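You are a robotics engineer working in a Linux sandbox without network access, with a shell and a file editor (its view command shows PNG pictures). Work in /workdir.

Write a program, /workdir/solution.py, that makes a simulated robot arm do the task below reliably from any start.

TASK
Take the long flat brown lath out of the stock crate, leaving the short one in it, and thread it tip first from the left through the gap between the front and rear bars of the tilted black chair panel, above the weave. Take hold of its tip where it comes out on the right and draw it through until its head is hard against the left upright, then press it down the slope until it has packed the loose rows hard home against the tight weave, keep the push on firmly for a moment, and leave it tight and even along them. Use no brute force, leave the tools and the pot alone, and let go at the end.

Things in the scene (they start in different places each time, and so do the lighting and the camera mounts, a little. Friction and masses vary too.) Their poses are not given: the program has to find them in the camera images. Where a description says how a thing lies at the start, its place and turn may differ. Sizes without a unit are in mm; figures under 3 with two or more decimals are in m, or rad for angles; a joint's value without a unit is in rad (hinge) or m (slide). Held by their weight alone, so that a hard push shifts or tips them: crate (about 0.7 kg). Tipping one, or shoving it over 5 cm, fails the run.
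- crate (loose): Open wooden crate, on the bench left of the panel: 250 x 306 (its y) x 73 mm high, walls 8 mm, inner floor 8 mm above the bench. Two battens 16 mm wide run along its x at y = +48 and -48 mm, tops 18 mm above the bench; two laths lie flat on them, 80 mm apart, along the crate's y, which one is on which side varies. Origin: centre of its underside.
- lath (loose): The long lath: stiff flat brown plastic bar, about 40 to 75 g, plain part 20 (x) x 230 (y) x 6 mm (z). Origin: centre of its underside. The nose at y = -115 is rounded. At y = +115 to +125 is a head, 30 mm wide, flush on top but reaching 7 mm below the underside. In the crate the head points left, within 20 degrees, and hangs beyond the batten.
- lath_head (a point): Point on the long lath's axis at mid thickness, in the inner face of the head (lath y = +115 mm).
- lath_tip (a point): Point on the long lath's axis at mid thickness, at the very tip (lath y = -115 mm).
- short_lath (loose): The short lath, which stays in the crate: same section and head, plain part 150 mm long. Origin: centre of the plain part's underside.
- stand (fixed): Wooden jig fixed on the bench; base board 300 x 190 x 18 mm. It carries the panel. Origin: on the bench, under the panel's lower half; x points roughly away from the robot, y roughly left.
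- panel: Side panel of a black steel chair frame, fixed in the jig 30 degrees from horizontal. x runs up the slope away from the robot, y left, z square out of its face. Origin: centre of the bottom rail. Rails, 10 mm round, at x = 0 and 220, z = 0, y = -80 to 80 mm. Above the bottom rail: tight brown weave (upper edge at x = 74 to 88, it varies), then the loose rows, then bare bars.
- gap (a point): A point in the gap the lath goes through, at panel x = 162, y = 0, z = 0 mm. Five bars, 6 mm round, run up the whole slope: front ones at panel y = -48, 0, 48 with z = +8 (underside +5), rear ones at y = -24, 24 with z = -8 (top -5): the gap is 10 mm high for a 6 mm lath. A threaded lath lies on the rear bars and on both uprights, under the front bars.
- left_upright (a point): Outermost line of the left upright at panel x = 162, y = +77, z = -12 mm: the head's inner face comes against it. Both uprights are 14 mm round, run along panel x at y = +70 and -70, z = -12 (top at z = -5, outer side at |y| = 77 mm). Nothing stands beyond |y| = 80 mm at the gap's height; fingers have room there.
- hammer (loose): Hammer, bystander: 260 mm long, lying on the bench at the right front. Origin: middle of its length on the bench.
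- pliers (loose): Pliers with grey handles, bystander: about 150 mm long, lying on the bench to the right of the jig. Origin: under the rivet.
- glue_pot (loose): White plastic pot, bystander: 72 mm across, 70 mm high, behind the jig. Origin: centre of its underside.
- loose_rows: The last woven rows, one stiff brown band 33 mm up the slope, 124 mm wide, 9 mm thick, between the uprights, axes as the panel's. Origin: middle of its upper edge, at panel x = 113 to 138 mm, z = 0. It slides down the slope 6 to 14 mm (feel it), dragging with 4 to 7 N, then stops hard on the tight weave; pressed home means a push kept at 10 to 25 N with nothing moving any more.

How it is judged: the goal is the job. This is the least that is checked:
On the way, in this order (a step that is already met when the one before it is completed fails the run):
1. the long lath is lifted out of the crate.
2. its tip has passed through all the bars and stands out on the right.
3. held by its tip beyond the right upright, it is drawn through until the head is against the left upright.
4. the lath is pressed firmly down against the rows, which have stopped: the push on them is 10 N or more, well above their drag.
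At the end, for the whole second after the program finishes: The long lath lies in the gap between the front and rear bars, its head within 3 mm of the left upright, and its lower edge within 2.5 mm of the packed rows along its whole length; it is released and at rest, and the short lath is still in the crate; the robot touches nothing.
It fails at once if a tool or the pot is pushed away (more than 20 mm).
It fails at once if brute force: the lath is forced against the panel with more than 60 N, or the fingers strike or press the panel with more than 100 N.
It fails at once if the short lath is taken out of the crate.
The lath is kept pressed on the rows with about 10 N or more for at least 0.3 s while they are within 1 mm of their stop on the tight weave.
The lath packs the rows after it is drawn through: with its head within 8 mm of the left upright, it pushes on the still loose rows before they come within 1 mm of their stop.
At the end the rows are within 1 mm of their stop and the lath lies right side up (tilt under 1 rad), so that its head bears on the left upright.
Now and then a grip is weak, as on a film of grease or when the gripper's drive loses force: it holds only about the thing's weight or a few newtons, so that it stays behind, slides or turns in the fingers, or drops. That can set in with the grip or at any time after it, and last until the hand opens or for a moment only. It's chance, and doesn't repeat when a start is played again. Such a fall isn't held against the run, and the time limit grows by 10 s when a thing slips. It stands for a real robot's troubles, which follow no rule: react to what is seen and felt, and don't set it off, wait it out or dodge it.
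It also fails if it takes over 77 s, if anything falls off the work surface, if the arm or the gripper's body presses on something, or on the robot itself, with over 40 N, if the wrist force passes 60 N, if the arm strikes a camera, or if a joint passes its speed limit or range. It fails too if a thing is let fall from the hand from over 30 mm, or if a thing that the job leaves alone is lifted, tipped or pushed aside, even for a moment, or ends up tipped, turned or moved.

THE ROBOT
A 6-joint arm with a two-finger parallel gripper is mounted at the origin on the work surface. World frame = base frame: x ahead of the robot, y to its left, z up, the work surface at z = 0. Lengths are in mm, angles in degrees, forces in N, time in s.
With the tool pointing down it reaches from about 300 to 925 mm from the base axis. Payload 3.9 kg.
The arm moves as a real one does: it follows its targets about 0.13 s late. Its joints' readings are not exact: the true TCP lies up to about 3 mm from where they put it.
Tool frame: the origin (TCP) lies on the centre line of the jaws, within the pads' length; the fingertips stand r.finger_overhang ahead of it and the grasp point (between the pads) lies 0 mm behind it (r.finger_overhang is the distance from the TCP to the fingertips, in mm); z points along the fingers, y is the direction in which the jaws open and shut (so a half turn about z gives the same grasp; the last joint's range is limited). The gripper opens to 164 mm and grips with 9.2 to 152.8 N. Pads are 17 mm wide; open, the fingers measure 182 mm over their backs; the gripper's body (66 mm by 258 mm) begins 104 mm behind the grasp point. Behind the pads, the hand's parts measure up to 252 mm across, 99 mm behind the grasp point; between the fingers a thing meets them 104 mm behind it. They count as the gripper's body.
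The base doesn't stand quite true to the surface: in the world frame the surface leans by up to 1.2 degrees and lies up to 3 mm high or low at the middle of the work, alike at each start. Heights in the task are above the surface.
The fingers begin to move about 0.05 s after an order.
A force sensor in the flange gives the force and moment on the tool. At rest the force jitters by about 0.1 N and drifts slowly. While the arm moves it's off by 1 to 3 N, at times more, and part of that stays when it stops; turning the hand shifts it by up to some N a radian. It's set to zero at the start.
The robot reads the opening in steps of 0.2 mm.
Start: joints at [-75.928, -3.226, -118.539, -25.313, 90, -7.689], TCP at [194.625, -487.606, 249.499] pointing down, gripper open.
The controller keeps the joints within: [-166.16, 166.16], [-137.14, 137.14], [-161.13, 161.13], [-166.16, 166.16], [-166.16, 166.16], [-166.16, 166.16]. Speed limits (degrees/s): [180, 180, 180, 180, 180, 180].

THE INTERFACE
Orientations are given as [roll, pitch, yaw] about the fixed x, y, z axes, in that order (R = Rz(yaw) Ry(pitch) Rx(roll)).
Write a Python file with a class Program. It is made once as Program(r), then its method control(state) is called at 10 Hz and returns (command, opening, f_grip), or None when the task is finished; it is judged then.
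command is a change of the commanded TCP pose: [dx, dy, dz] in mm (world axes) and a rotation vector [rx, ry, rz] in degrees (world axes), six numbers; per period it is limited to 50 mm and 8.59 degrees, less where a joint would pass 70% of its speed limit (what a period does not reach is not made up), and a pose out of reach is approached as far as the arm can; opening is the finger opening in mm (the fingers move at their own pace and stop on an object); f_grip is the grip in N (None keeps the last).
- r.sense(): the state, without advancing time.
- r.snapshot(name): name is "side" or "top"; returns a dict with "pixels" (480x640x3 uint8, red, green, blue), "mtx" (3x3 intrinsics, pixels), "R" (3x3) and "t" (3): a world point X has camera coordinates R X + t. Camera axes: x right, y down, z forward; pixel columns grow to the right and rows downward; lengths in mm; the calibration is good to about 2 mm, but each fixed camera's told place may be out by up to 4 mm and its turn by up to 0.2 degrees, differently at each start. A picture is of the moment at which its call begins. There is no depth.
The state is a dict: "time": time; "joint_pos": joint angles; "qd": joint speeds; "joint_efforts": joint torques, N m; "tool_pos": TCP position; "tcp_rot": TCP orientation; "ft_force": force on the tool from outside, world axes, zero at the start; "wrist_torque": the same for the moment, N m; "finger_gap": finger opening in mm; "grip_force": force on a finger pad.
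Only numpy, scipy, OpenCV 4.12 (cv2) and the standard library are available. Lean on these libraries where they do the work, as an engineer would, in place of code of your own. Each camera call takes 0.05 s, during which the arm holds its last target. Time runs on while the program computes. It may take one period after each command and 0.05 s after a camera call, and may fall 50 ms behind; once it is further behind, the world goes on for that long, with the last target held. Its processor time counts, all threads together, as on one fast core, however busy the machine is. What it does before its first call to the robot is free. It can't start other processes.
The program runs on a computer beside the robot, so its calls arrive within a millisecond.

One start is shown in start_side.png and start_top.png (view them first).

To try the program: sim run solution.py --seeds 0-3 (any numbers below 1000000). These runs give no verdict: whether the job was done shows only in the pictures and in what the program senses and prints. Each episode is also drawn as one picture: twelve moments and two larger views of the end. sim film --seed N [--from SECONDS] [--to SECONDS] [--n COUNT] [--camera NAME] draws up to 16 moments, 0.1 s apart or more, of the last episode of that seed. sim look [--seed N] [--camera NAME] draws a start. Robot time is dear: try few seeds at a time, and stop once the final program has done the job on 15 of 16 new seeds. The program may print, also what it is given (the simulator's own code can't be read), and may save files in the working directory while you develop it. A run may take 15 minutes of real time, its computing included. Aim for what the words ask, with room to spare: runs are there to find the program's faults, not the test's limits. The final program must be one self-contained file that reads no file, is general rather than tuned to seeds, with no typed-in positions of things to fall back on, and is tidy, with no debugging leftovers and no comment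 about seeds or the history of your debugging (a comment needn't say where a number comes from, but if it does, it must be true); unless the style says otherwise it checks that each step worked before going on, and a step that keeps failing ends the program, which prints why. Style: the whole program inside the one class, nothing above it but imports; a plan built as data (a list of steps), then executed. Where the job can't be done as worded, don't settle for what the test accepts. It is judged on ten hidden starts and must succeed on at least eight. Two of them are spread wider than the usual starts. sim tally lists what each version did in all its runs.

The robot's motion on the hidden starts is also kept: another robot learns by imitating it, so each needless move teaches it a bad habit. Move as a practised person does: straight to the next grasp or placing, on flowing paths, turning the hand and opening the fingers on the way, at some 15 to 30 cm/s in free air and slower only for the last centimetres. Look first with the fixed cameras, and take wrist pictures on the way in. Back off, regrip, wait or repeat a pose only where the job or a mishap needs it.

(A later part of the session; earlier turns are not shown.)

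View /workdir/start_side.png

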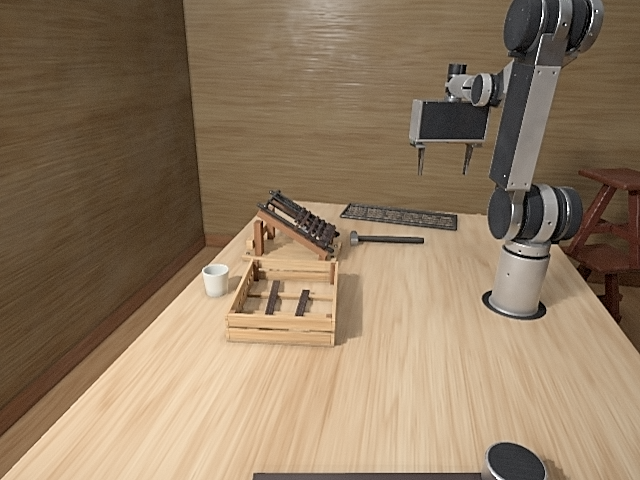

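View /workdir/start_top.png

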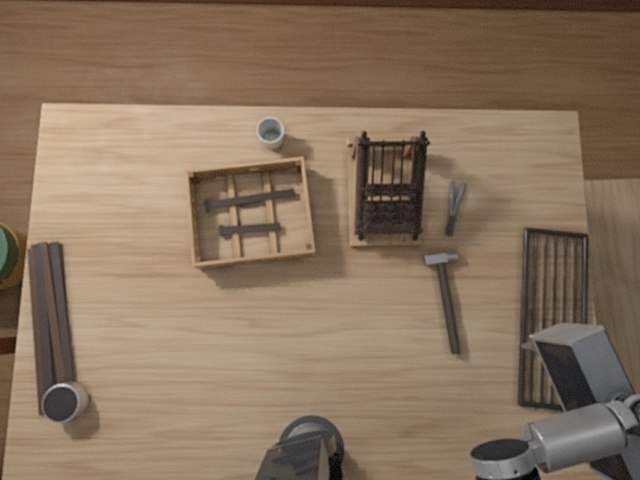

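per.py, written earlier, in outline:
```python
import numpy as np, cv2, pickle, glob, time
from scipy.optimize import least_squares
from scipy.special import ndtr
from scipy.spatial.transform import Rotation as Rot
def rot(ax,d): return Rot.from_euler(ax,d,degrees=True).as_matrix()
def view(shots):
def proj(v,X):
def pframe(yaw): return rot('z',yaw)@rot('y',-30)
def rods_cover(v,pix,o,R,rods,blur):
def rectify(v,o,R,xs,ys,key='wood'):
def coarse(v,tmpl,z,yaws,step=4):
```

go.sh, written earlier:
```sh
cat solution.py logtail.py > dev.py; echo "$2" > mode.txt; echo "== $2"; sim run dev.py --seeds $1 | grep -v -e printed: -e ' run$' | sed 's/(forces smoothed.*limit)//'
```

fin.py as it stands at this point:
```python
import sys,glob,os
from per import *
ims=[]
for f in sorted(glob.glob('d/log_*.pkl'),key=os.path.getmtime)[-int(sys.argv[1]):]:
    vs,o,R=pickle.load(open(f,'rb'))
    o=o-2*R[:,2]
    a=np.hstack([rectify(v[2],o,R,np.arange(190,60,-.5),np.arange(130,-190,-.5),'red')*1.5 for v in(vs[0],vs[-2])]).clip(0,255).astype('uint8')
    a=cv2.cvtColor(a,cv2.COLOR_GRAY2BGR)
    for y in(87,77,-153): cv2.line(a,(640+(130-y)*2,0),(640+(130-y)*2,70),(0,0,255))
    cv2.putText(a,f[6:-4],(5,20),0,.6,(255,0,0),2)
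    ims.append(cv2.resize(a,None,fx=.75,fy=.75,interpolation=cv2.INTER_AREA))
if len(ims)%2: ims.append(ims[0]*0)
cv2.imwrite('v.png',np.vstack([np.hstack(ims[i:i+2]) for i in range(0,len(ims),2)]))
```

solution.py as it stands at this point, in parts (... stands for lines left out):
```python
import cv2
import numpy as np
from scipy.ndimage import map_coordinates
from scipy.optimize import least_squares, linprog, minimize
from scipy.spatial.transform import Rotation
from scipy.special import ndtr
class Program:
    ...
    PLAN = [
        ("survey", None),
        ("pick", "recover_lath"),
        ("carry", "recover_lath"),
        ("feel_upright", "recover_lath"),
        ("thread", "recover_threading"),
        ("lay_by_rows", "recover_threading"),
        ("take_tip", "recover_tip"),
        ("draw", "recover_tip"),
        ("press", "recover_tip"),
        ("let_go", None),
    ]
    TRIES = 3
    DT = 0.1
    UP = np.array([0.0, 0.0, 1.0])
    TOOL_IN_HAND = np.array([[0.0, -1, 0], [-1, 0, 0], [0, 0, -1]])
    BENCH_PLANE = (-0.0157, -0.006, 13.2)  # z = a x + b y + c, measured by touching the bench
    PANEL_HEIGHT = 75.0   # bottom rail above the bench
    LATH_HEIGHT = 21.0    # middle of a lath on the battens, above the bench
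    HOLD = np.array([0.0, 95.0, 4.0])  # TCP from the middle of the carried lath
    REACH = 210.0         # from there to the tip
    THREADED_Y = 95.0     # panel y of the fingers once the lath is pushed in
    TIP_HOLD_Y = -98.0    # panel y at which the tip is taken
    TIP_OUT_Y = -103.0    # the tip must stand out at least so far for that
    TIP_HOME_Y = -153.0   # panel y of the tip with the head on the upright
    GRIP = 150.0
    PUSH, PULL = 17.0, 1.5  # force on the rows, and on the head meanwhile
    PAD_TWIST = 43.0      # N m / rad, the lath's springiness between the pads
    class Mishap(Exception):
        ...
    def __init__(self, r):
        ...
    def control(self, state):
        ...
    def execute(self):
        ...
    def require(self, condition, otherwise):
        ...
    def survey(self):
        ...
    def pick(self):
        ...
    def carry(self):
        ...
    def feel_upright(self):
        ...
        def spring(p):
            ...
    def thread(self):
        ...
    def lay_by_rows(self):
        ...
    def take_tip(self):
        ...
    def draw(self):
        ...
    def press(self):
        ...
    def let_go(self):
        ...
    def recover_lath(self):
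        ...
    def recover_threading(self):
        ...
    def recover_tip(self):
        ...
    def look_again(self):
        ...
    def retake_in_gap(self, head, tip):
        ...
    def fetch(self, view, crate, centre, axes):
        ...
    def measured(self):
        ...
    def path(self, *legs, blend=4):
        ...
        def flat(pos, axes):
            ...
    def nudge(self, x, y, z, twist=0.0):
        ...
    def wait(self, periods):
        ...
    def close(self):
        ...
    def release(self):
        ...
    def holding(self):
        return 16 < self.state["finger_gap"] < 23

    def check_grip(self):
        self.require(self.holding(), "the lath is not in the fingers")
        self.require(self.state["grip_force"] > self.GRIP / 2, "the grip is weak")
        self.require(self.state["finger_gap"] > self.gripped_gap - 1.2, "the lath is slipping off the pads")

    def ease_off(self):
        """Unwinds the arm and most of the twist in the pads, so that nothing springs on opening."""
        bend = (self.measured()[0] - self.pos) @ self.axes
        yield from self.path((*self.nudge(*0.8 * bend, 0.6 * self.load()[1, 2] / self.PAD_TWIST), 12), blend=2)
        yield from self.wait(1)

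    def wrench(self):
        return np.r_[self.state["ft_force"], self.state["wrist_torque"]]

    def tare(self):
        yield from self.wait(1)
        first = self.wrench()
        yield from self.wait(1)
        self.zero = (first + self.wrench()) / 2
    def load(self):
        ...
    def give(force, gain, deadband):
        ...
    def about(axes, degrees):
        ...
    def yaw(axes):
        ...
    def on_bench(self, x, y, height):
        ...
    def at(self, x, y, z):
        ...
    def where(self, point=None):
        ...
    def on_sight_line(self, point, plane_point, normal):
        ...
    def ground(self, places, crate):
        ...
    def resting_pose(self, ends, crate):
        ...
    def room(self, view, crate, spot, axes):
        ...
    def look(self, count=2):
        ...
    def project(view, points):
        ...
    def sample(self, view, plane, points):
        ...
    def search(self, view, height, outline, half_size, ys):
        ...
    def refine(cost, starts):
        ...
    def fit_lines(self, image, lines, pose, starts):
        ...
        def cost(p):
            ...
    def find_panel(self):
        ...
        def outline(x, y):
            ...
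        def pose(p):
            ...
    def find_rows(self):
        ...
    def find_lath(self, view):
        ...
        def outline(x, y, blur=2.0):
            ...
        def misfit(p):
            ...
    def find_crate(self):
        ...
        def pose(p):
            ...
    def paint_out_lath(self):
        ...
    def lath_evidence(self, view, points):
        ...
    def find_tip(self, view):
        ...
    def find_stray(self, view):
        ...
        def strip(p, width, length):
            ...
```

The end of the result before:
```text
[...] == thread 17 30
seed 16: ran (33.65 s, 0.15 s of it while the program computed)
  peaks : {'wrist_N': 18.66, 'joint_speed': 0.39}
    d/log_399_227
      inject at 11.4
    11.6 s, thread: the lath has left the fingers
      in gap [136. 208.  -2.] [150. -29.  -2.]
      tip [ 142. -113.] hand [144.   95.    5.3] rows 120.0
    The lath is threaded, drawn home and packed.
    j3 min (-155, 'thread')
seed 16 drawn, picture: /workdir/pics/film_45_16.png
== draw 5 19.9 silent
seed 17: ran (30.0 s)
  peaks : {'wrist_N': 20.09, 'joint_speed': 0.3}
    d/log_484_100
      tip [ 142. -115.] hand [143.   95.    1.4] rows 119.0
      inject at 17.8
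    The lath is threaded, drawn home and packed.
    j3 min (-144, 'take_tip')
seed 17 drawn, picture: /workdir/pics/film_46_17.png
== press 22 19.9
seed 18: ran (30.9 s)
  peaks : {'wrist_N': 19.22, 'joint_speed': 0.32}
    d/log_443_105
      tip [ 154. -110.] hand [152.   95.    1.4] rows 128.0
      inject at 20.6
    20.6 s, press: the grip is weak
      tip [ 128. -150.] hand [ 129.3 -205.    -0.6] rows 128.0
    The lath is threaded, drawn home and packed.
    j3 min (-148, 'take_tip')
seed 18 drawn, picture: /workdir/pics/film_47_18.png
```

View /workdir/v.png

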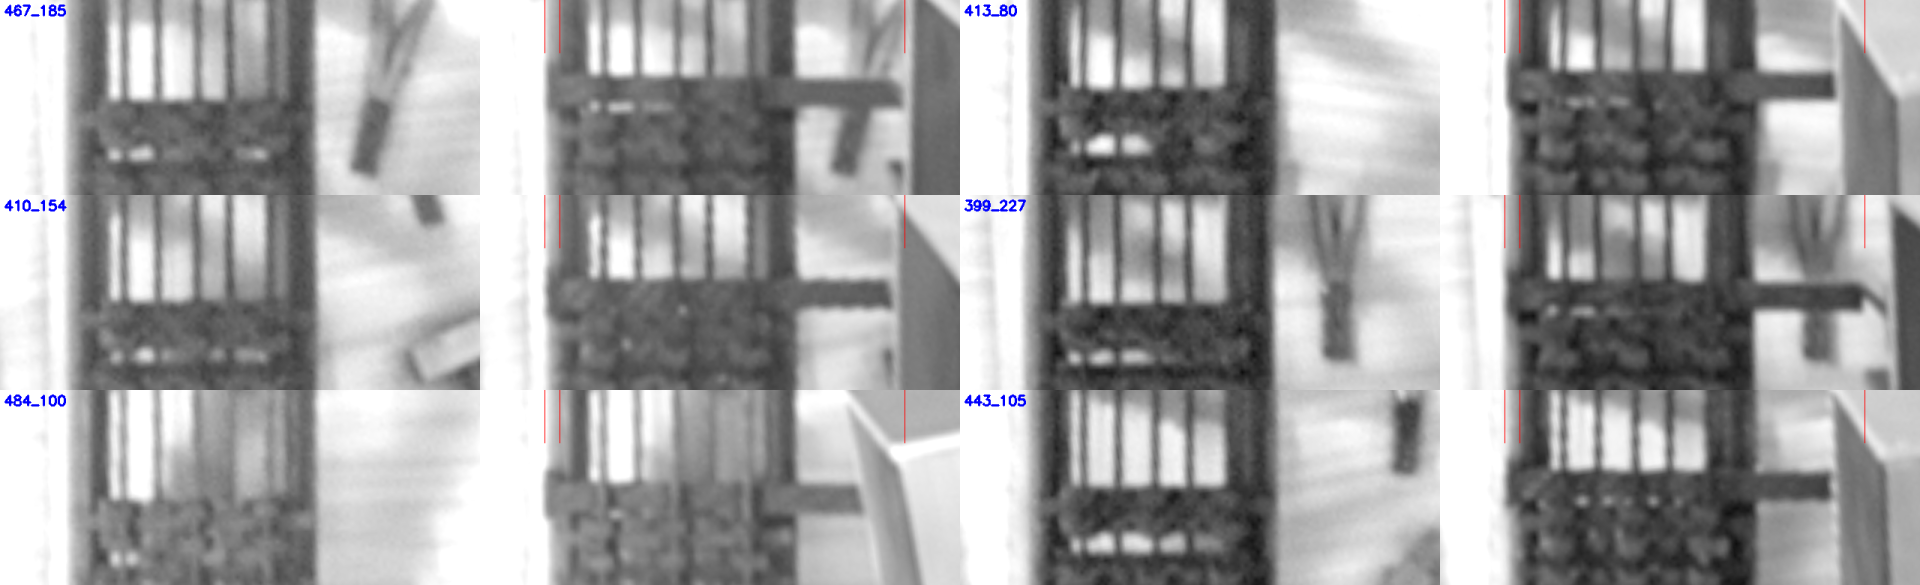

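```bash
cd /workdir; for f in d/log_467_185 d/log_399_227 ; do echo; awk '$2=="take_tip" && $17>0 && NR%9==0 || $2=="draw" && NR%3==0 || $2=="press" && NR%2==0 || $2=="let_go" && $6<3{print}' $f.txt; done; echo;  awk '$2=="draw" && NR%4==0 || $2=="press" && NR%4==0' d/log_484_100.txt
```

```text

 25.3 draw         p  143.74  -98.23   5.43 a -0.05  0.00 -0.00 f  -0.1   0.1   0.4 m  0.10  0.07  0.00 gap  18.2 149.3
 25.6 draw         p  143.99 -106.09   5.98 a -0.07 -0.01  0.03 f   0.2   0.0  -0.8 m -0.02  0.07 -0.00 gap  18.2 149.3
 25.9 draw         p  143.78 -118.27   5.98 a -0.05 -0.00 -0.00 f   0.7   0.6  -0.2 m -0.02  0.08 -0.00 gap  18.2 149.3
 26.2 draw         p  143.69 -125.98   5.90 a -0.04  0.00 -0.01 f   0.2   0.3  -0.8 m -0.05  0.08  0.03 gap  18.2 149.3
 26.5 draw         p  143.69 -129.14   5.86 a -0.03  0.00  0.00 f   0.2   0.6  -0.4 m -0.01  0.09  0.01 gap  18.2 149.3
 26.8 draw         p  143.70 -132.19   5.88 a -0.03  0.00  0.00 f  -0.1   0.1  -0.0 m  0.01  0.08  0.02 gap  18.2 149.3
 27.1 draw         p  143.71 -135.19   5.89 a -0.03  0.00  0.00 f   0.2   0.6  -0.4 m -0.01  0.08  0.01 gap  18.2 149.3
 27.4 press        p  143.77 -135.85   5.31 a  0.26 -0.05  0.02 f  -0.6   9.5   0.8 m  2.44  0.37  0.01 gap  18.2 149.3
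 27.6 press        p  143.35 -135.84   5.55 a  0.24 -0.11  0.02 f   0.6   6.1  -0.8 m  1.51  0.05 -0.13 gap  18.2 149.2
 27.8 press        p  141.56 -135.80   5.95 a  0.10 -0.12 -0.03 f   2.5   4.3  -0.8 m  1.07 -0.47 -0.46 gap  18.2 149.0
 28.0 press        p  139.01 -135.90   6.02 a -0.01 -0.05 -0.15 f   3.7   3.1  -0.7 m  0.78 -0.69 -0.59 gap  18.2 149.0
 28.2 press        p  137.07 -136.02   6.19 a -0.07 -0.05 -0.33 f   5.1   1.2  -0.1 m  0.34 -1.14 -0.85 gap  18.2 149.1
 28.4 press        p  135.30 -136.03   6.19 a -0.09 -0.03 -0.51 f   6.2   0.2  -0.7 m  0.13 -1.51 -1.08 gap  18.2 149.3
 28.6 press        p  134.02 -136.06   6.21 a -0.09 -0.05 -0.71 f   7.5   1.0  -0.6 m  0.28 -1.86 -1.05 gap  18.2 149.3
 28.8 press        p  132.82 -136.09   6.25 a -0.08 -0.06 -0.86 f   8.1   0.5  -1.2 m  0.30 -1.99 -1.03 gap  18.2 149.2
 29.0 press        p  131.78 -136.13   6.24 a -0.07 -0.07 -0.93 f   8.3   1.2  -1.7 m  0.38 -1.93 -0.94 gap  18.2 149.2
 29.2 press        p  130.63 -136.15   6.16 a -0.06 -0.06 -0.97 f   8.0   1.4  -1.1 m  0.45 -1.88 -0.94 gap  18.2 149.2
 29.4 press        p  129.62 -136.11   6.15 a -0.05 -0.06 -0.94 f   7.8   1.5  -1.6 m  0.48 -1.87 -0.94 gap  18.2 149.2
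 29.6 press        p  128.52 -136.14   6.15 a -0.06 -0.07 -0.93 f   7.9   1.7  -1.4 m  0.47 -1.85 -0.93 gap  18.2 149.2
 29.8 press        p  127.96 -136.15   6.39 a -0.06 -0.13 -0.91 f  11.0   0.8  -3.0 m  0.16 -2.74 -1.01 gap  18.2 149.2
 30.0 press        p  127.80 -136.10   6.47 a -0.05 -0.20 -0.74 f  13.4   0.5  -4.1 m  0.05 -3.42 -1.18 gap  18.2 149.4
 30.2 press        p  127.84 -136.11   6.49 a -0.02 -0.25 -0.43 f  14.0   0.5  -4.0 m  0.19 -3.67 -1.40 gap  18.2 149.6
 30.4 press        p  127.87 -136.16   6.41 a  0.00 -0.28 -0.17 f  14.9   1.1  -3.4 m  0.36 -3.80 -1.58 gap  18.2 150.0
 30.6 press        p  127.96 -136.17   6.39 a  0.01 -0.31  0.02 f  15.2   1.5  -2.6 m  0.43 -3.90 -1.70 gap  18.2 150.2
 30.8 press        p  127.94 -136.16   6.37 a  0.01 -0.33  0.14 f  15.7   1.3  -2.5 m  0.45 -4.05 -1.79 gap  18.2 150.4

 24.3 draw         p  138.65  -98.16   3.45 a -0.03 -0.00  0.01 f  -0.3   0.4   0.0 m  0.09  0.13  0.05 gap  18.0 150.7
 24.6 draw         p  138.88 -106.17   4.01 a -0.07  0.00  0.03 f  -0.6   0.5  -0.8 m  0.01  0.08  0.03 gap  18.0 150.7
 24.9 draw         p  138.65 -118.37   3.96 a -0.05  0.00  0.00 f  -1.1   0.3  -0.9 m  0.02  0.09  0.03 gap  18.0 150.7
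 25.2 draw         p  138.56 -129.12   3.89 a -0.04  0.01 -0.00 f  -0.3   0.4  -0.7 m -0.00  0.08  0.04 gap  18.0 150.7
 25.5 draw         p  138.59 -133.66   3.89 a -0.03  0.00  0.00 f  -0.7   0.3  -0.8 m  0.02  0.10  0.04 gap  18.0 150.7
 25.8 draw         p  138.55 -136.67   3.85 a -0.02  0.01  0.00 f  -0.6   0.5  -0.9 m  0.03  0.10  0.04 gap  18.0 150.7
 26.1 press        p  138.77 -137.64   3.30 a  0.23 -0.08  0.01 f  -1.6  10.3   1.7 m  2.67  0.42  0.06 gap  18.0 150.8
 26.3 press        p  138.31 -137.59   3.54 a  0.21 -0.14  0.00 f   0.2   6.2  -1.5 m  1.54 -0.03 -0.04 gap  18.0 150.7
 26.5 press        p  136.35 -137.45   3.93 a  0.07 -0.12 -0.07 f   1.2   3.9  -1.5 m  0.97 -0.43 -0.35 gap  18.0 150.9
 26.7 press        p  134.14 -137.40   4.15 a -0.03 -0.09 -0.16 f   5.2   3.1  -2.3 m  0.79 -1.40 -0.42 gap  18.0 150.9
 26.9 press        p  132.63 -137.39   4.27 a -0.07 -0.10 -0.23 f   7.0   2.1  -2.3 m  0.43 -1.73 -0.68 gap  18.0 151.2
 27.1 press        p  131.77 -137.32   4.41 a -0.08 -0.15 -0.11 f   7.8   1.5  -2.2 m  0.31 -2.02 -0.89 gap  18.0 151.5
 27.3 press        p  130.79 -137.28   4.42 a -0.08 -0.16 -0.04 f   7.9   1.4  -1.8 m  0.31 -2.15 -0.98 gap  18.0 151.7
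 27.5 press        p  129.66 -137.31   4.40 a -0.08 -0.16 -0.01 f   7.1   1.7  -1.7 m  0.39 -1.88 -0.80 gap  18.0 151.5
 27.7 press        p  128.24 -137.34   4.28 a -0.09 -0.12  0.07 f   5.7   1.9  -1.2 m  0.45 -1.59 -0.63 gap  18.0 151.2
 27.9 press        p  126.97 -137.30   4.25 a -0.10 -0.12  0.16 f   7.4   1.1  -1.2 m  0.30 -1.88 -0.57 gap  18.0 151.1
 28.1 press        p  126.74 -137.32   4.58 a -0.10 -0.23  0.36 f  10.5   0.2  -3.4 m  0.04 -2.77 -0.76 gap  18.0 151.3
 28.3 press        p  126.69 -137.33   4.67 a -0.07 -0.31  0.69 f  12.2   0.5  -3.2 m  0.09 -3.32 -1.01 gap  17.8 151.8
 28.5 press        p  126.68 -137.33   4.65 a -0.04 -0.36  1.06 f  13.3   0.8  -3.0 m  0.22 -3.64 -1.25 gap  17.8 152.4
 28.7 press        p  126.74 -137.34   4.63 a -0.03 -0.40  1.40 f  14.2   1.3  -2.7 m  0.32 -3.88 -1.43 gap  17.8 152.9
 28.9 press        p  126.89 -137.35   4.67 a -0.02 -0.44  1.68 f  15.1   1.1  -2.9 m  0.30 -4.15 -1.55 gap  17.8 153.2
 29.1 press        p  127.01 -137.31   4.66 a -0.02 -0.47  1.93 f  16.7   1.4  -2.8 m  0.24 -4.41 -1.65 gap  17.8 153.6
 29.3 press        p  127.08 -137.34   4.68 a -0.02 -0.49  2.18 f  17.3   0.3  -2.8 m  0.06 -4.73 -1.79 gap  17.8 154.1
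 29.5 press        p  127.13 -137.31   4.66 a -0.01 -0.50  2.43 f  18.7  -0.6  -2.3 m -0.22 -5.11 -1.93 gap  17.8 154.6
 29.7 press        p  127.39 -137.33   4.61 a  0.01 -0.53  2.68 f  17.8   2.0  -2.5 m  0.48 -4.80 -2.00 gap  17.8 155.0
 29.9 press        p  127.53 -137.34   4.53 a  0.03 -0.54  2.86 f  17.4   3.0  -1.8 m  0.76 -4.72 -2.07 gap  17.8 155.3
 30.1 press        p  127.56 -137.35   4.51 a  0.03 -0.54  2.91 f  17.3   2.9  -1.5 m  0.76 -4.74 -2.09 gap  17.8 155.5
 30.3 press        p  127.57 -137.34   4.53 a  0.03 -0.54  2.92 f  17.4   1.8  -1.8 m  0.51 -4.73 -2.10 gap  17.8 155.5

 17.6 draw         p  136.54 -101.84  -0.51 a -0.01  0.03  0.03 f  -0.6   2.1   0.3 m  0.25  0.07  0.01 gap  18.2 150.0
 18.1 draw         p  136.58 -118.36  -0.05 a -0.05  0.01 -0.00 f   0.2   0.7  -1.6 m -0.00  0.08  0.01 gap  20.0 150.0
 18.4 draw         p  136.92 -130.04   0.38 a -0.06 -0.03  0.01 f   0.2  -0.2  -0.4 m -0.02  0.10  0.03 gap  20.0 150.0
 18.9 draw         p  136.75 -134.18   0.08 a -0.04 -0.01  0.01 f  -0.6   0.6  -0.1 m  0.02  0.09  0.02 gap  20.0 150.0
 19.2 press        p  136.65 -135.73  -0.33 a  0.18 -0.05  0.03 f  -0.2   6.8  -0.7 m  1.67 -0.01 -0.02 gap  20.0 150.0
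 19.6 press        p  133.28 -135.68   0.26 a -0.00 -0.10 -0.03 f   3.9   2.1  -2.3 m  0.60 -1.00 -0.08 gap  20.0 150.0
 20.1 press        p  129.64 -135.70   0.10 a -0.06 -0.03  0.42 f   4.6   1.4  -0.4 m  0.46 -1.21 -0.21 gap  20.2 150.0
 20.4 press        p  126.80 -135.67  -0.02 a -0.07  0.01  0.97 f   5.4   1.5  -0.9 m  0.39 -1.37 -0.33 gap  20.2 150.0
 20.9 press        p  124.53 -135.53  -0.01 a -0.05 -0.01  1.47 f   6.0   1.6  -0.5 m  0.33 -1.58 -0.50 gap  20.2 150.0
 21.2 press        p  122.35 -135.49   0.02 a -0.04 -0.03  1.89 f   7.1   1.2  -0.9 m  0.39 -1.70 -0.57 gap  20.4 150.0
 21.6 press        p  120.64 -135.39   0.11 a -0.01 -0.07  2.31 f   7.6   1.3  -0.7 m  0.21 -1.78 -0.55 gap  20.4 150.0
 22.1 press        p  118.54 -135.40   0.12 a -0.01 -0.07  2.71 f   7.3   1.9  -0.7 m  0.56 -2.00 -0.76 gap  20.4 150.0
 22.4 press        p  117.16 -135.31   0.39 a -0.02 -0.15  2.94 f  10.6   1.0  -1.9 m  0.33 -2.85 -0.94 gap  20.6 150.0
 22.9 press        p  116.88 -135.35   0.59 a -0.00 -0.25  3.51 f  13.4   1.2  -2.2 m  0.27 -3.64 -1.16 gap  20.6 150.0
 23.2 press        p  116.65 -135.67   0.55 a -0.01 -0.26  4.50 f  14.6   0.8  -2.3 m  0.25 -3.77 -1.04 gap  20.8 150.0
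 23.6 press        p  116.65 -135.69   0.52 a  0.01 -0.27  5.54 f  16.2   0.7  -2.4 m  0.15 -4.23 -1.39 gap  20.8 150.0
 24.1 press        p  117.63 -135.86   0.77 a  0.02 -0.38  6.42 f  19.6  -0.2  -3.0 m -0.01 -5.26 -1.29 gap  20.8 150.0
 24.4 press        p  118.38 -136.03   0.59 a  0.07 -0.40  7.40 f  18.0   2.2  -2.1 m  0.74 -4.90 -1.50 gap  20.8 150.0
 24.9 press        p  119.60 -135.94   0.47 a  0.10 -0.46  8.47 f  19.5   2.0  -1.3 m  0.53 -5.27 -1.56 gap  20.8 150.0
 25.2 press        p  121.11 -135.74   0.33 a  0.11 -0.47  9.71 f  20.3   1.6  -0.5 m  0.46 -5.41 -1.60 gap  20.8 150.0
 25.6 press        p  122.68 -135.57   0.34 a  0.11 -0.48 10.94 f  18.9   2.0  -0.6 m  0.50 -5.36 -1.71 gap  20.8 150.0
 26.1 press        p  123.35 -135.48   0.19 a  0.11 -0.43 11.76 f  17.7   1.9  -0.2 m  0.55 -5.03 -1.88 gap  21.0 150.0
 26.4 press        p  123.58 -135.50   0.12 a  0.10 -0.41 12.12 f  16.9   2.0  -0.2 m  0.54 -4.84 -1.99 gap  21.0 150.0
```

```bash
cd /workdir; cat > edge.py <<'E'
import sys,glob,os
from per import *
np.set_printoptions(precision=1,suppress=True,linewidth=200)
def edge(v,o,R,y,lo,hi,sg=1):
    xs=np.arange(lo,hi,.25);p=rectify(v,o,R,xs,np.arange(y-5,y+5.1),'red').mean(1)
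    g=sg*np.gradient(cv2.GaussianBlur(p[:,None],(0,0),5)[:,0]);i=g.argmax();w=np.clip(g-g[i]/2,0,None)*(abs(xs-xs[i])<6)
    return (w*xs).sum()/w.sum()
for f in sorted(glob.glob('d/log_*.pkl'),key=os.path.getmtime)[-int(sys.argv[1]):]:
    vs,o,R=pickle.load(open(f,'rb'));o=o-2*R[:,2]
    Y=[36,12,-12,-34];a=np.array([edge(vs[0][2],o,R,y,105,145) for y in Y])
    Y2=Y+[-95,-110];b=np.array([edge(vs[-2][2],o,R,y,118,150) for y in Y2])
    print(f[6:-4].ljust(9),'rows',a,'lath',b,'slope deg %.2f'%np.degrees(np.polyfit(Y2,b,1)[0]),'packed %.1f'%(a.mean()+20-b[:4].mean()))
E
python3 edge.py 10; grep let_go d/log_467_185.txt | head -12
```

```text
456_-2    rows [116.7 116.8 117.1 117.1] lath [130.8 130.4 130.5 130.4 129.5 129.7] slope deg 0.47 packed 6.4
449_167   rows [121.8 122.  122.7 121.7] lath [130.4 130.6 130.6 131.4 131.1 130.5] slope deg -0.11 packed 11.3
482_162   rows [125.2 126.  126.1 126.9] lath [136.9 136.8 136.4 136.8 137.  137.1] slope deg -0.12 packed 9.3
452_141   rows [122.7 123.2 123.3 123.9] lath [133.2 133.4 133.2 133.8 133.1 133.1] slope deg 0.08 packed 9.9
467_185   rows [123.4 123.3 123.5 124.2] lath [139.6 139.6 138.8 139.3 137.9 137.9] slope deg 0.74 packed 4.3
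413_80    rows [130.7 130.9 131.3 131.4] lath [143.2 143.6 143.2 142.9 142.2 141.9] slope deg 0.60 packed 7.9
410_154   rows [119.  119.2 120.1 119.6] lath [134.3 134.4 134.2 134.4 134.1 133.7] slope deg 0.21 packed 5.1
399_227   rows [117.5 117.9 118.1 118. ] lath [133.5 134.2 133.7 133.  131.8 131.2] slope deg 1.08 packed 4.3
484_100   rows [116.1 116.3 115.6 117.6] lath [128.5 129.1 128.2 128.8 127.7 127.2] slope deg 0.56 packed 7.7
443_105   rows [125.4 125.7 125.6 125.7] lath [136.8 136.6 136.4 136.3 135.4 135.3] slope deg 0.60 packed 9.1
 31.0 let_go       p  127.87 -136.14   6.33 a  0.02 -0.33  0.23 f  15.9   1.3  -2.5 m  0.44 -4.16 -1.85 gap  18.2 150.6
 31.1 let_go       p  127.90 -136.17   6.36 a  0.01 -0.34  0.25 f  16.4   1.3  -2.5 m  0.45 -4.15 -1.85 gap  18.2 150.6
 31.2 let_go       p  127.90 -136.15   6.36 a  0.02 -0.34  0.15 f  15.5   1.5  -2.2 m  0.45 -3.96 -1.72 gap  18.2 150.4
 31.3 let_go       p  127.70 -136.15   6.23 a  0.04 -0.29 -0.28 f  15.3  -0.5  -2.0 m -0.01 -3.93 -1.40 gap  18.2 149.9
 31.4 let_go       p  127.73 -136.13   6.25 a  0.07 -0.23 -0.72 f  13.5   0.7  -1.9 m  0.29 -3.42 -1.07 gap  18.2 149.5
 31.5 let_go       p  127.71 -136.18   6.26 a  0.07 -0.19 -0.98 f  12.6   0.8  -1.9 m  0.32 -3.15 -0.89 gap  18.2 149.3
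 31.6 let_go       p  127.72 -136.22   6.27 a  0.06 -0.17 -1.07 f  12.2   1.1  -2.0 m  0.34 -3.08 -0.84 gap  18.2 149.2
 31.7 let_go       p  126.44 -137.06   5.89 a -0.09  0.05 -1.08 f   0.7  -1.2   0.0 m -0.10  0.10 -0.04 gap  21.5   0.0
 31.8 let_go       p  125.84 -137.37   5.66 a -0.14  0.16 -1.10 f   1.5   0.1  -0.5 m  0.00 -0.01 -0.03 gap  34.3   0.0
 31.9 let_go       p  125.99 -137.38   5.95 a -0.15  0.16 -1.10 f   0.8  -0.5  -0.4 m -0.00  0.02 -0.03 gap  44.3   0.0
 32.0 let_go       p  126.60 -137.05   7.69 a -0.14  0.13 -1.09 f   1.3  -0.1  -0.9 m  0.00 -0.00 -0.04 gap  45.8   0.0
 32.1 let_go       p  127.02 -136.41  12.93 a -0.07  0.09 -1.07 f   0.3  -0.2  -1.6 m -0.00  0.01 -0.02 gap  46.0   0.0
```

```bash
cd /workdir; python3 - <<'E'
s=open('solution.py').read()
a=s.index("    def ease_off");b=s.index("    def wrench")
s=s[:a]+'''    def ease_off(self):
        """Takes off push and twist together, so that the lath stays flush and nothing springs on opening."""
        for _ in range(20):
            force, moment = self.load()
            if force[0] < 4.5:
                break
            yield self.nudge(0.035 * (force[0] - 2), 0, 0, 0.17 * (moment[2] + 0.4) / self.PAD_TWIST)

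'''+s[b:]
open('solution.py','w').write(s)
E
sh go.sh 19-22 ""; python3 edge.py 4; for f in $(ls -t d/log*txt | head -4); do echo; grep -B3 -m18 let_go $f; done
```

```text
== 
seed 19: ran (26.5 s)
  peaks : {'wrist_N': 15.92, 'joint_speed': 0.31}
    d/log_435_20
      tip [ 150. -111.] hand [150.   95.    4.3] rows 126.0
    The lath is threaded, drawn home and packed.
    j3 min (-153, 'let_go')
seed 20: ran (29.7 s)
  peaks : {'wrist_N': 16.64, 'joint_speed': 0.43}
    d/log_464_76
      tip [ 145. -112.] hand [143.   95.    2.2] rows 119.0
    17.1 s, draw: the grip is weak
      tip [ 129. -115.] hand [ 1.335e+02 -2.050e+02  2.000e-01] rows 119.0
    The lath is threaded, drawn home and packed.
    j3 min (-148, 'take_tip')
seed 21: ran (26.7 s)
  peaks : {'wrist_N': 16.07, 'joint_speed': 0.34}
    d/log_466_118
      tip [ 153. -118.] hand [153.   95.    4.4] rows 129.0
    The lath is threaded, drawn home and packed.
    j3 min (-144, 'take_tip')
seed 22: ran (26.3 s)
  peaks : {'wrist_N': 15.49, 'joint_speed': 0.32}
    d/log_505_97
      tip [ 143. -113.] hand [145.   95.    1.5] rows 121.0
    The lath is threaded, drawn home and packed.
    j3 min (-141, 'take_tip')
seed 19 drawn, picture: /workdir/pics/film_51_19.png
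seed 20 drawn, picture: /workdir/pics/film_51_20.png
seed 21 drawn, picture: /workdir/pics/film_51_21.png
seed 22 drawn, picture: /workdir/pics/film_51_22.png
505_97    rows [118.4 118.8 108.4 118.1] lath [132.8 134.6 133.4 133.2 131.9 131.6] slope deg 0.80 packed 2.4
466_118   rows [126.5 127.1 126.2 127.6] lath [141.  141.4 141.1 142.  140.9 141.3] slope deg 0.01 packed 5.5
435_20    rows [123.1 123.8 122.2 124. ] lath [136.5 136.6 136.5 134.9 136.5 136.1] slope deg 0.11 packed 7.1
464_76    rows [116.3 117.  116.9 117.8] lath [132.4 133.1 132.7 134.  132.3 132.1] slope deg 0.24 packed 3.9

 24.8 press        p  122.62 -134.85   2.04 a -0.00 -0.57  2.25 f  15.9   1.4  -2.9 m  0.34 -4.31 -1.80 gap  18.2 152.9
 24.9 press        p  122.66 -134.88   2.07 a -0.01 -0.58  2.31 f  16.1   1.7  -3.0 m  0.33 -4.34 -1.84 gap  18.2 153.0
 24.9 press        p  122.68 -134.83   2.03 a -0.00 -0.58  2.35 f  16.5   1.6  -2.6 m  0.33 -4.41 -1.85 gap  18.2 153.1
 25.1 let_go       p  122.63 -134.86   1.99 a -0.00 -0.58  2.39 f  16.1   1.7  -2.5 m  0.33 -4.41 -1.90 gap  18.2 153.2
 25.1 let_go       p  122.73 -134.87   1.99 a -0.01 -0.59  2.41 f  16.3   1.5  -2.8 m  0.34 -4.43 -1.89 gap  18.2 153.2
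 25.2 let_go       p  122.66 -134.83   2.00 a -0.00 -0.59  2.23 f  15.5   1.7  -2.2 m  0.33 -4.17 -1.72 gap  18.2 152.7
 25.4 let_go       p  122.54 -134.87   1.82 a  0.02 -0.55  1.92 f  15.2   1.1  -1.3 m  0.18 -4.05 -1.48 gap  18.2 152.1
 25.4 let_go       p  122.48 -134.93   1.57 a  0.04 -0.51  1.62 f  13.6   1.6  -0.2 m  0.40 -3.57 -1.26 gap  18.2 151.6
 25.6 let_go       p  122.48 -134.92   1.32 a  0.06 -0.46  1.37 f  12.2   2.2   0.5 m  0.50 -3.16 -1.09 gap  18.2 151.2
 25.6 let_go       p  122.47 -134.97   1.13 a  0.06 -0.40  1.17 f  10.4   1.8   0.4 m  0.56 -2.76 -0.92 gap  18.2 150.9
 25.8 let_go       p  122.46 -134.94   0.95 a  0.06 -0.35  1.01 f   9.6   2.3   0.4 m  0.57 -2.45 -0.81 gap  18.2 150.7
 25.9 let_go       p  122.50 -134.99   0.85 a  0.05 -0.32  0.89 f   8.3   2.0   0.3 m  0.57 -2.18 -0.71 gap  18.2 150.5
 25.9 let_go       p  122.53 -135.00   0.74 a  0.05 -0.28  0.79 f   7.8   2.2   0.6 m  0.62 -1.93 -0.63 gap  18.2 150.4
 26.1 let_go       p  122.54 -134.99   0.63 a  0.05 -0.26  0.72 f   6.7   1.9   0.4 m  0.64 -1.75 -0.56 gap  18.2 150.3
 26.1 let_go       p  122.58 -135.00   0.58 a  0.05 -0.24  0.66 f   6.2   2.1   0.6 m  0.64 -1.57 -0.50 gap  18.2 150.3
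 26.2 let_go       p  122.61 -134.99   0.50 a  0.05 -0.22  0.62 f   5.8   2.2   1.0 m  0.66 -1.44 -0.46 gap  18.2 150.2
 26.4 let_go       p  122.57 -135.02   0.43 a  0.03 -0.18  0.59 f   6.2   2.3   0.7 m  0.67 -1.50 -0.48 gap  18.2 150.2
 26.4 let_go       p  122.57 -135.04   0.37 a  0.02 -0.16  0.58 f   6.1   2.0   0.8 m  0.64 -1.49 -0.46 gap  18.2 150.2
 26.6 let_go       p  122.47 -135.00   0.27 a -0.01 -0.11  0.56 f   6.4   2.0   1.1 m  0.57 -1.58 -0.50 gap  18.2 150.3
 26.6 let_go       p  122.44 -135.01   0.19 a -0.04 -0.07  0.55 f   6.4   1.7   1.3 m  0.48 -1.62 -0.51 gap  18.2 150.3
 26.8 let_go       p  122.40 -134.98   0.08 a -0.04 -0.04  0.54 f   6.7   0.9   1.4 m  0.38 -1.62 -0.50 gap  18.2 150.3

 22.4 press        p  126.08 -138.75   3.15 a  0.05 -0.29  0.28 f  16.2   1.5  -3.0 m  0.42 -4.15 -1.88 gap  18.2 150.9
 22.4 press        p  126.12 -138.77   3.16 a  0.05 -0.30  0.31 f  16.1   1.6  -2.8 m  0.39 -4.18 -1.91 gap  18.2 150.9
 22.6 press        p  126.10 -138.77   3.13 a  0.04 -0.30  0.35 f  16.3   1.4  -2.7 m  0.41 -4.20 -1.94 gap  18.2 151.0
 22.6 let_go       p  126.12 -138.76   3.12 a  0.04 -0.31  0.38 f  16.4   1.5  -2.3 m  0.40 -4.22 -1.96 gap  18.2 151.1
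 22.8 let_go       p  126.15 -138.78   3.11 a  0.04 -0.31  0.39 f  16.2   1.5  -2.5 m  0.41 -4.22 -1.97 gap  18.2 151.1
 22.9 let_go       p  126.01 -138.74   3.03 a  0.05 -0.29  0.20 f  16.7   1.0  -1.5 m  0.16 -4.27 -1.78 gap  18.2 150.8
 22.9 let_go       p  125.93 -138.75   2.82 a  0.07 -0.24 -0.11 f  15.4   0.9   0.2 m  0.22 -3.93 -1.53 gap  18.2 150.3
 23.1 let_go       p  125.95 -138.78   2.64 a  0.09 -0.19 -0.41 f  12.8   2.3   1.2 m  0.56 -3.34 -1.28 gap  18.2 149.9
 23.1 let_go       p  125.99 -138.74   2.47 a  0.11 -0.14 -0.66 f  11.4   2.0   1.3 m  0.50 -2.86 -1.08 gap  18.2 149.7
 23.2 let_go       p  126.02 -138.82   2.32 a  0.11 -0.09 -0.86 f   9.8   2.0   1.3 m  0.55 -2.47 -0.90 gap  18.2 149.5
 23.4 let_go       p  126.02 -138.79   2.21 a  0.10 -0.05 -1.01 f   8.2   2.1   1.8 m  0.59 -2.10 -0.78 gap  18.2 149.4
 23.4 let_go       p  126.09 -138.83   2.14 a  0.10 -0.02 -1.13 f   7.4   2.2   2.2 m  0.61 -1.80 -0.67 gap  18.2 149.4
 23.6 let_go       p  126.06 -138.81   2.02 a  0.10  0.02 -1.22 f   6.6   2.1   2.2 m  0.60 -1.60 -0.60 gap  18.2 149.4
 23.6 let_go       p  126.08 -138.80   1.95 a  0.10  0.04 -1.28 f   5.8   2.3   2.0 m  0.60 -1.41 -0.55 gap  18.2 149.3
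 23.8 let_go       p  126.17 -138.83   1.85 a  0.08  0.08 -1.33 f   4.9   2.7   2.4 m  0.80 -1.03 -0.47 gap  18.2 149.3
 23.9 let_go       p  126.37 -138.88   1.82 a  0.04  0.10 -1.35 f   2.6   3.1   2.0 m  0.88 -0.60 -0.40 gap  18.2 149.3
 23.9 let_go       p  126.21 -139.48   1.75 a -0.09  0.16 -1.35 f   0.4  -0.6  -0.0 m -0.05  0.04  0.01 gap  21.7   0.0
 24.1 let_go       p  126.39 -139.79   1.79 a -0.13  0.16 -1.35 f   0.5   0.4  -0.3 m  0.00 -0.00 -0.00 gap  34.5   0.0
 24.1 let_go       p  126.77 -139.77   2.15 a -0.14  0.12 -1.34 f   0.2  -0.0  -1.0 m -0.02  0.01  0.00 gap  44.3   0.0
 24.2 let_go       p  127.80 -139.45   3.93 a -0.11  0.02 -1.32 f   0.4   0.3  -1.2 m -0.02 -0.02  0.01 gap  45.8   0.0
 24.4 let_go       p  128.14 -139.04   9.21 a -0.06 -0.01 -1.34 f   0.1  -0.1  -2.8 m  0.00  0.01  0.01 gap  46.0   0.0

 22.6 press        p  128.80 -135.47   3.43 a  0.03 -0.33  0.55 f  16.4   1.2  -3.1 m  0.32 -4.19 -1.88 gap  18.2 151.0
 22.6 press        p  128.79 -135.51   3.41 a  0.03 -0.34  0.59 f  16.4   1.4  -2.6 m  0.34 -4.23 -1.92 gap  18.2 151.0
 22.8 press        p  128.83 -135.47   3.40 a  0.03 -0.34  0.63 f  16.4   1.4  -2.4 m  0.36 -4.23 -1.94 gap  18.2 151.1
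 22.9 let_go       p  128.80 -135.48   3.36 a  0.04 -0.34  0.65 f  16.2   2.0  -2.2 m  0.38 -4.25 -1.95 gap  18.2 151.1
 22.9 let_go       p  128.81 -135.46   3.35 a  0.04 -0.35  0.66 f  16.4   1.6  -2.0 m  0.38 -4.25 -1.95 gap  18.2 151.1
 23.1 let_go       p  128.78 -135.47   3.34 a  0.04 -0.34  0.45 f  15.6   1.3  -2.0 m  0.31 -4.00 -1.75 gap  18.2 150.8
 23.1 let_go       p  128.70 -135.50   3.12 a  0.06 -0.30  0.14 f  14.5   2.3  -0.2 m  0.56 -3.61 -1.50 gap  18.2 150.3
 23.2 let_go       p  128.69 -135.55   2.87 a  0.08 -0.26 -0.15 f  12.5   3.7   2.0 m  0.94 -3.13 -1.26 gap  18.2 149.9
 23.4 let_go       p  128.74 -135.53   2.64 a  0.10 -0.21 -0.40 f  11.0   2.7   1.8 m  0.73 -2.71 -1.05 gap  18.2 149.7
 23.4 let_go       p  128.70 -135.54   2.37 a  0.11 -0.16 -0.60 f   9.8   3.3   2.1 m  0.80 -2.35 -0.88 gap  18.2 149.6
 23.6 let_go       p  128.71 -135.54   2.25 a  0.11 -0.12 -0.75 f   8.9   3.2   1.5 m  0.84 -2.10 -0.78 gap  18.2 149.5
 23.6 let_go       p  128.75 -135.54   2.13 a  0.11 -0.09 -0.87 f   7.6   3.3   1.8 m  0.86 -1.81 -0.67 gap  18.2 149.4
 23.8 let_go       p  128.82 -135.54   2.05 a  0.11 -0.07 -0.95 f   6.7   3.0   2.0 m  0.88 -1.61 -0.60 gap  18.2 149.4
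 23.9 let_go       p  128.81 -135.59   1.96 a  0.10 -0.04 -1.02 f   6.5   3.3   1.8 m  0.85 -1.48 -0.54 gap  18.2 149.4
 23.9 let_go       p  128.85 -135.57   1.85 a  0.10 -0.01 -1.07 f   5.0   4.0   2.0 m  1.05 -1.23 -0.48 gap  18.2 149.4
 24.1 let_go       p  128.90 -135.58   1.78 a  0.07  0.04 -1.10 f   3.8   4.5   1.9 m  1.20 -0.88 -0.43 gap  18.2 149.4
 24.1 let_go       p  128.57 -136.39   1.71 a -0.09  0.15 -1.11 f   0.2   0.0  -0.4 m -0.07  0.05 -0.01 gap  21.5   0.0
 24.2 let_go       p  128.47 -136.84   1.71 a -0.17  0.19 -1.11 f   0.6   0.6  -0.9 m -0.01  0.02  0.00 gap  34.5   0.0
 24.4 let_go       p  128.90 -136.76   2.11 a -0.16  0.14 -1.09 f   0.0   0.7  -1.0 m -0.04  0.02  0.01 gap  44.3   0.0
 24.4 let_go       p  130.04 -136.44   3.95 a -0.12  0.04 -1.09 f   0.5   0.2  -1.7 m -0.03 -0.02  0.02 gap  45.8   0.0
 24.6 let_go       p  130.43 -135.97   9.18 a -0.07  0.01 -1.07 f   0.2   0.2  -1.8 m -0.02  0.02  0.00 gap  46.0   0.0

 22.1 press        p  126.82 -135.35   1.02 a -0.06 -0.37  0.55 f  16.2   1.4  -3.1 m  0.41 -4.04 -1.83 gap  18.2 151.1
 22.1 press        p  126.83 -135.37   1.01 a -0.07 -0.38  0.59 f  16.1   1.6  -2.9 m  0.41 -4.08 -1.84 gap  18.2 151.2
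 22.2 press        p  126.84 -135.38   0.99 a -0.07 -0.39  0.63 f  16.0   1.5  -2.7 m  0.43 -4.09 -1.88 gap  18.2 151.2
 22.4 let_go       p  126.81 -135.33   0.94 a -0.07 -0.39  0.67 f  15.9   1.3  -2.6 m  0.42 -4.10 -1.90 gap  18.2 151.3
 22.4 let_go       p  126.81 -135.33   0.94 a -0.07 -0.39  0.68 f  15.9   1.8  -2.8 m  0.43 -4.11 -1.90 gap  18.2 151.3
 22.6 let_go       p  126.80 -135.40   0.96 a -0.07 -0.39  0.48 f  15.1   1.3  -2.3 m  0.42 -3.85 -1.69 gap  18.2 150.9
 22.6 let_go       p  126.76 -135.35   0.86 a -0.06 -0.37  0.18 f  14.9   0.7  -1.9 m  0.21 -3.70 -1.48 gap  18.2 150.5
 22.8 let_go       p  126.70 -135.40   0.69 a -0.03 -0.33 -0.11 f  13.1   2.5  -0.3 m  0.72 -3.28 -1.24 gap  18.2 150.1
 22.9 let_go       p  126.71 -135.37   0.47 a -0.01 -0.30 -0.36 f  10.9   2.9   1.8 m  0.80 -2.73 -1.04 gap  18.2 149.9
 22.9 let_go       p  126.72 -135.41   0.28 a -0.01 -0.25 -0.55 f   9.7   2.9   1.7 m  0.86 -2.42 -0.89 gap  18.2 149.7
 23.1 let_go       p  126.73 -135.42   0.13 a -0.01 -0.21 -0.70 f   8.5   3.3   1.6 m  0.91 -2.11 -0.76 gap  18.2 149.6
 23.1 let_go       p  126.77 -135.43  -0.02 a -0.01 -0.18 -0.82 f   7.6   3.2   1.7 m  0.95 -1.88 -0.67 gap  18.2 149.6
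 23.2 let_go       p  126.78 -135.42  -0.13 a -0.01 -0.15 -0.90 f   7.0   3.2   1.5 m  0.97 -1.69 -0.61 gap  18.2 149.5
 23.4 let_go       p  126.75 -135.41  -0.25 a -0.01 -0.12 -0.97 f   6.2   3.4   1.5 m  0.96 -1.56 -0.54 gap  18.2 149.5
 23.4 let_go       p  126.77 -135.44  -0.32 a -0.01 -0.11 -1.02 f   5.7   3.4   2.1 m  1.00 -1.39 -0.50 gap  18.2 149.5
 23.6 let_go       p  126.80 -135.42  -0.42 a -0.01 -0.09 -1.06 f   5.2   3.3   1.9 m  1.03 -1.27 -0.47 gap  18.2 149.5
 23.6 let_go       p  126.86 -135.41  -0.50 a -0.02 -0.06 -1.08 f   4.5   3.6   3.0 m  1.03 -1.19 -0.44 gap  18.2 149.5
 23.8 let_go       p  126.02 -136.05  -0.88 a -0.14  0.12 -1.10 f   0.1  -1.0  -1.0 m -0.04  0.10  0.01 gap  21.7   0.0
 23.9 let_go       p  125.69 -136.26  -1.04 a -0.18  0.19 -1.11 f   0.7   0.1  -0.3 m  0.01 -0.01  0.01 gap  34.5   0.0
 23.9 let_go       p  125.99 -135.95  -0.81 a -0.14  0.16 -1.10 f   0.7  -0.9  -0.8 m -0.00 -0.00  0.00 gap  44.3   0.0
 24.1 let_go       p  127.21 -135.59   1.08 a -0.11  0.06 -1.07 f   0.6  -0.8  -1.0 m -0.00 -0.04 -0.00 gap  45.8   0.0
```

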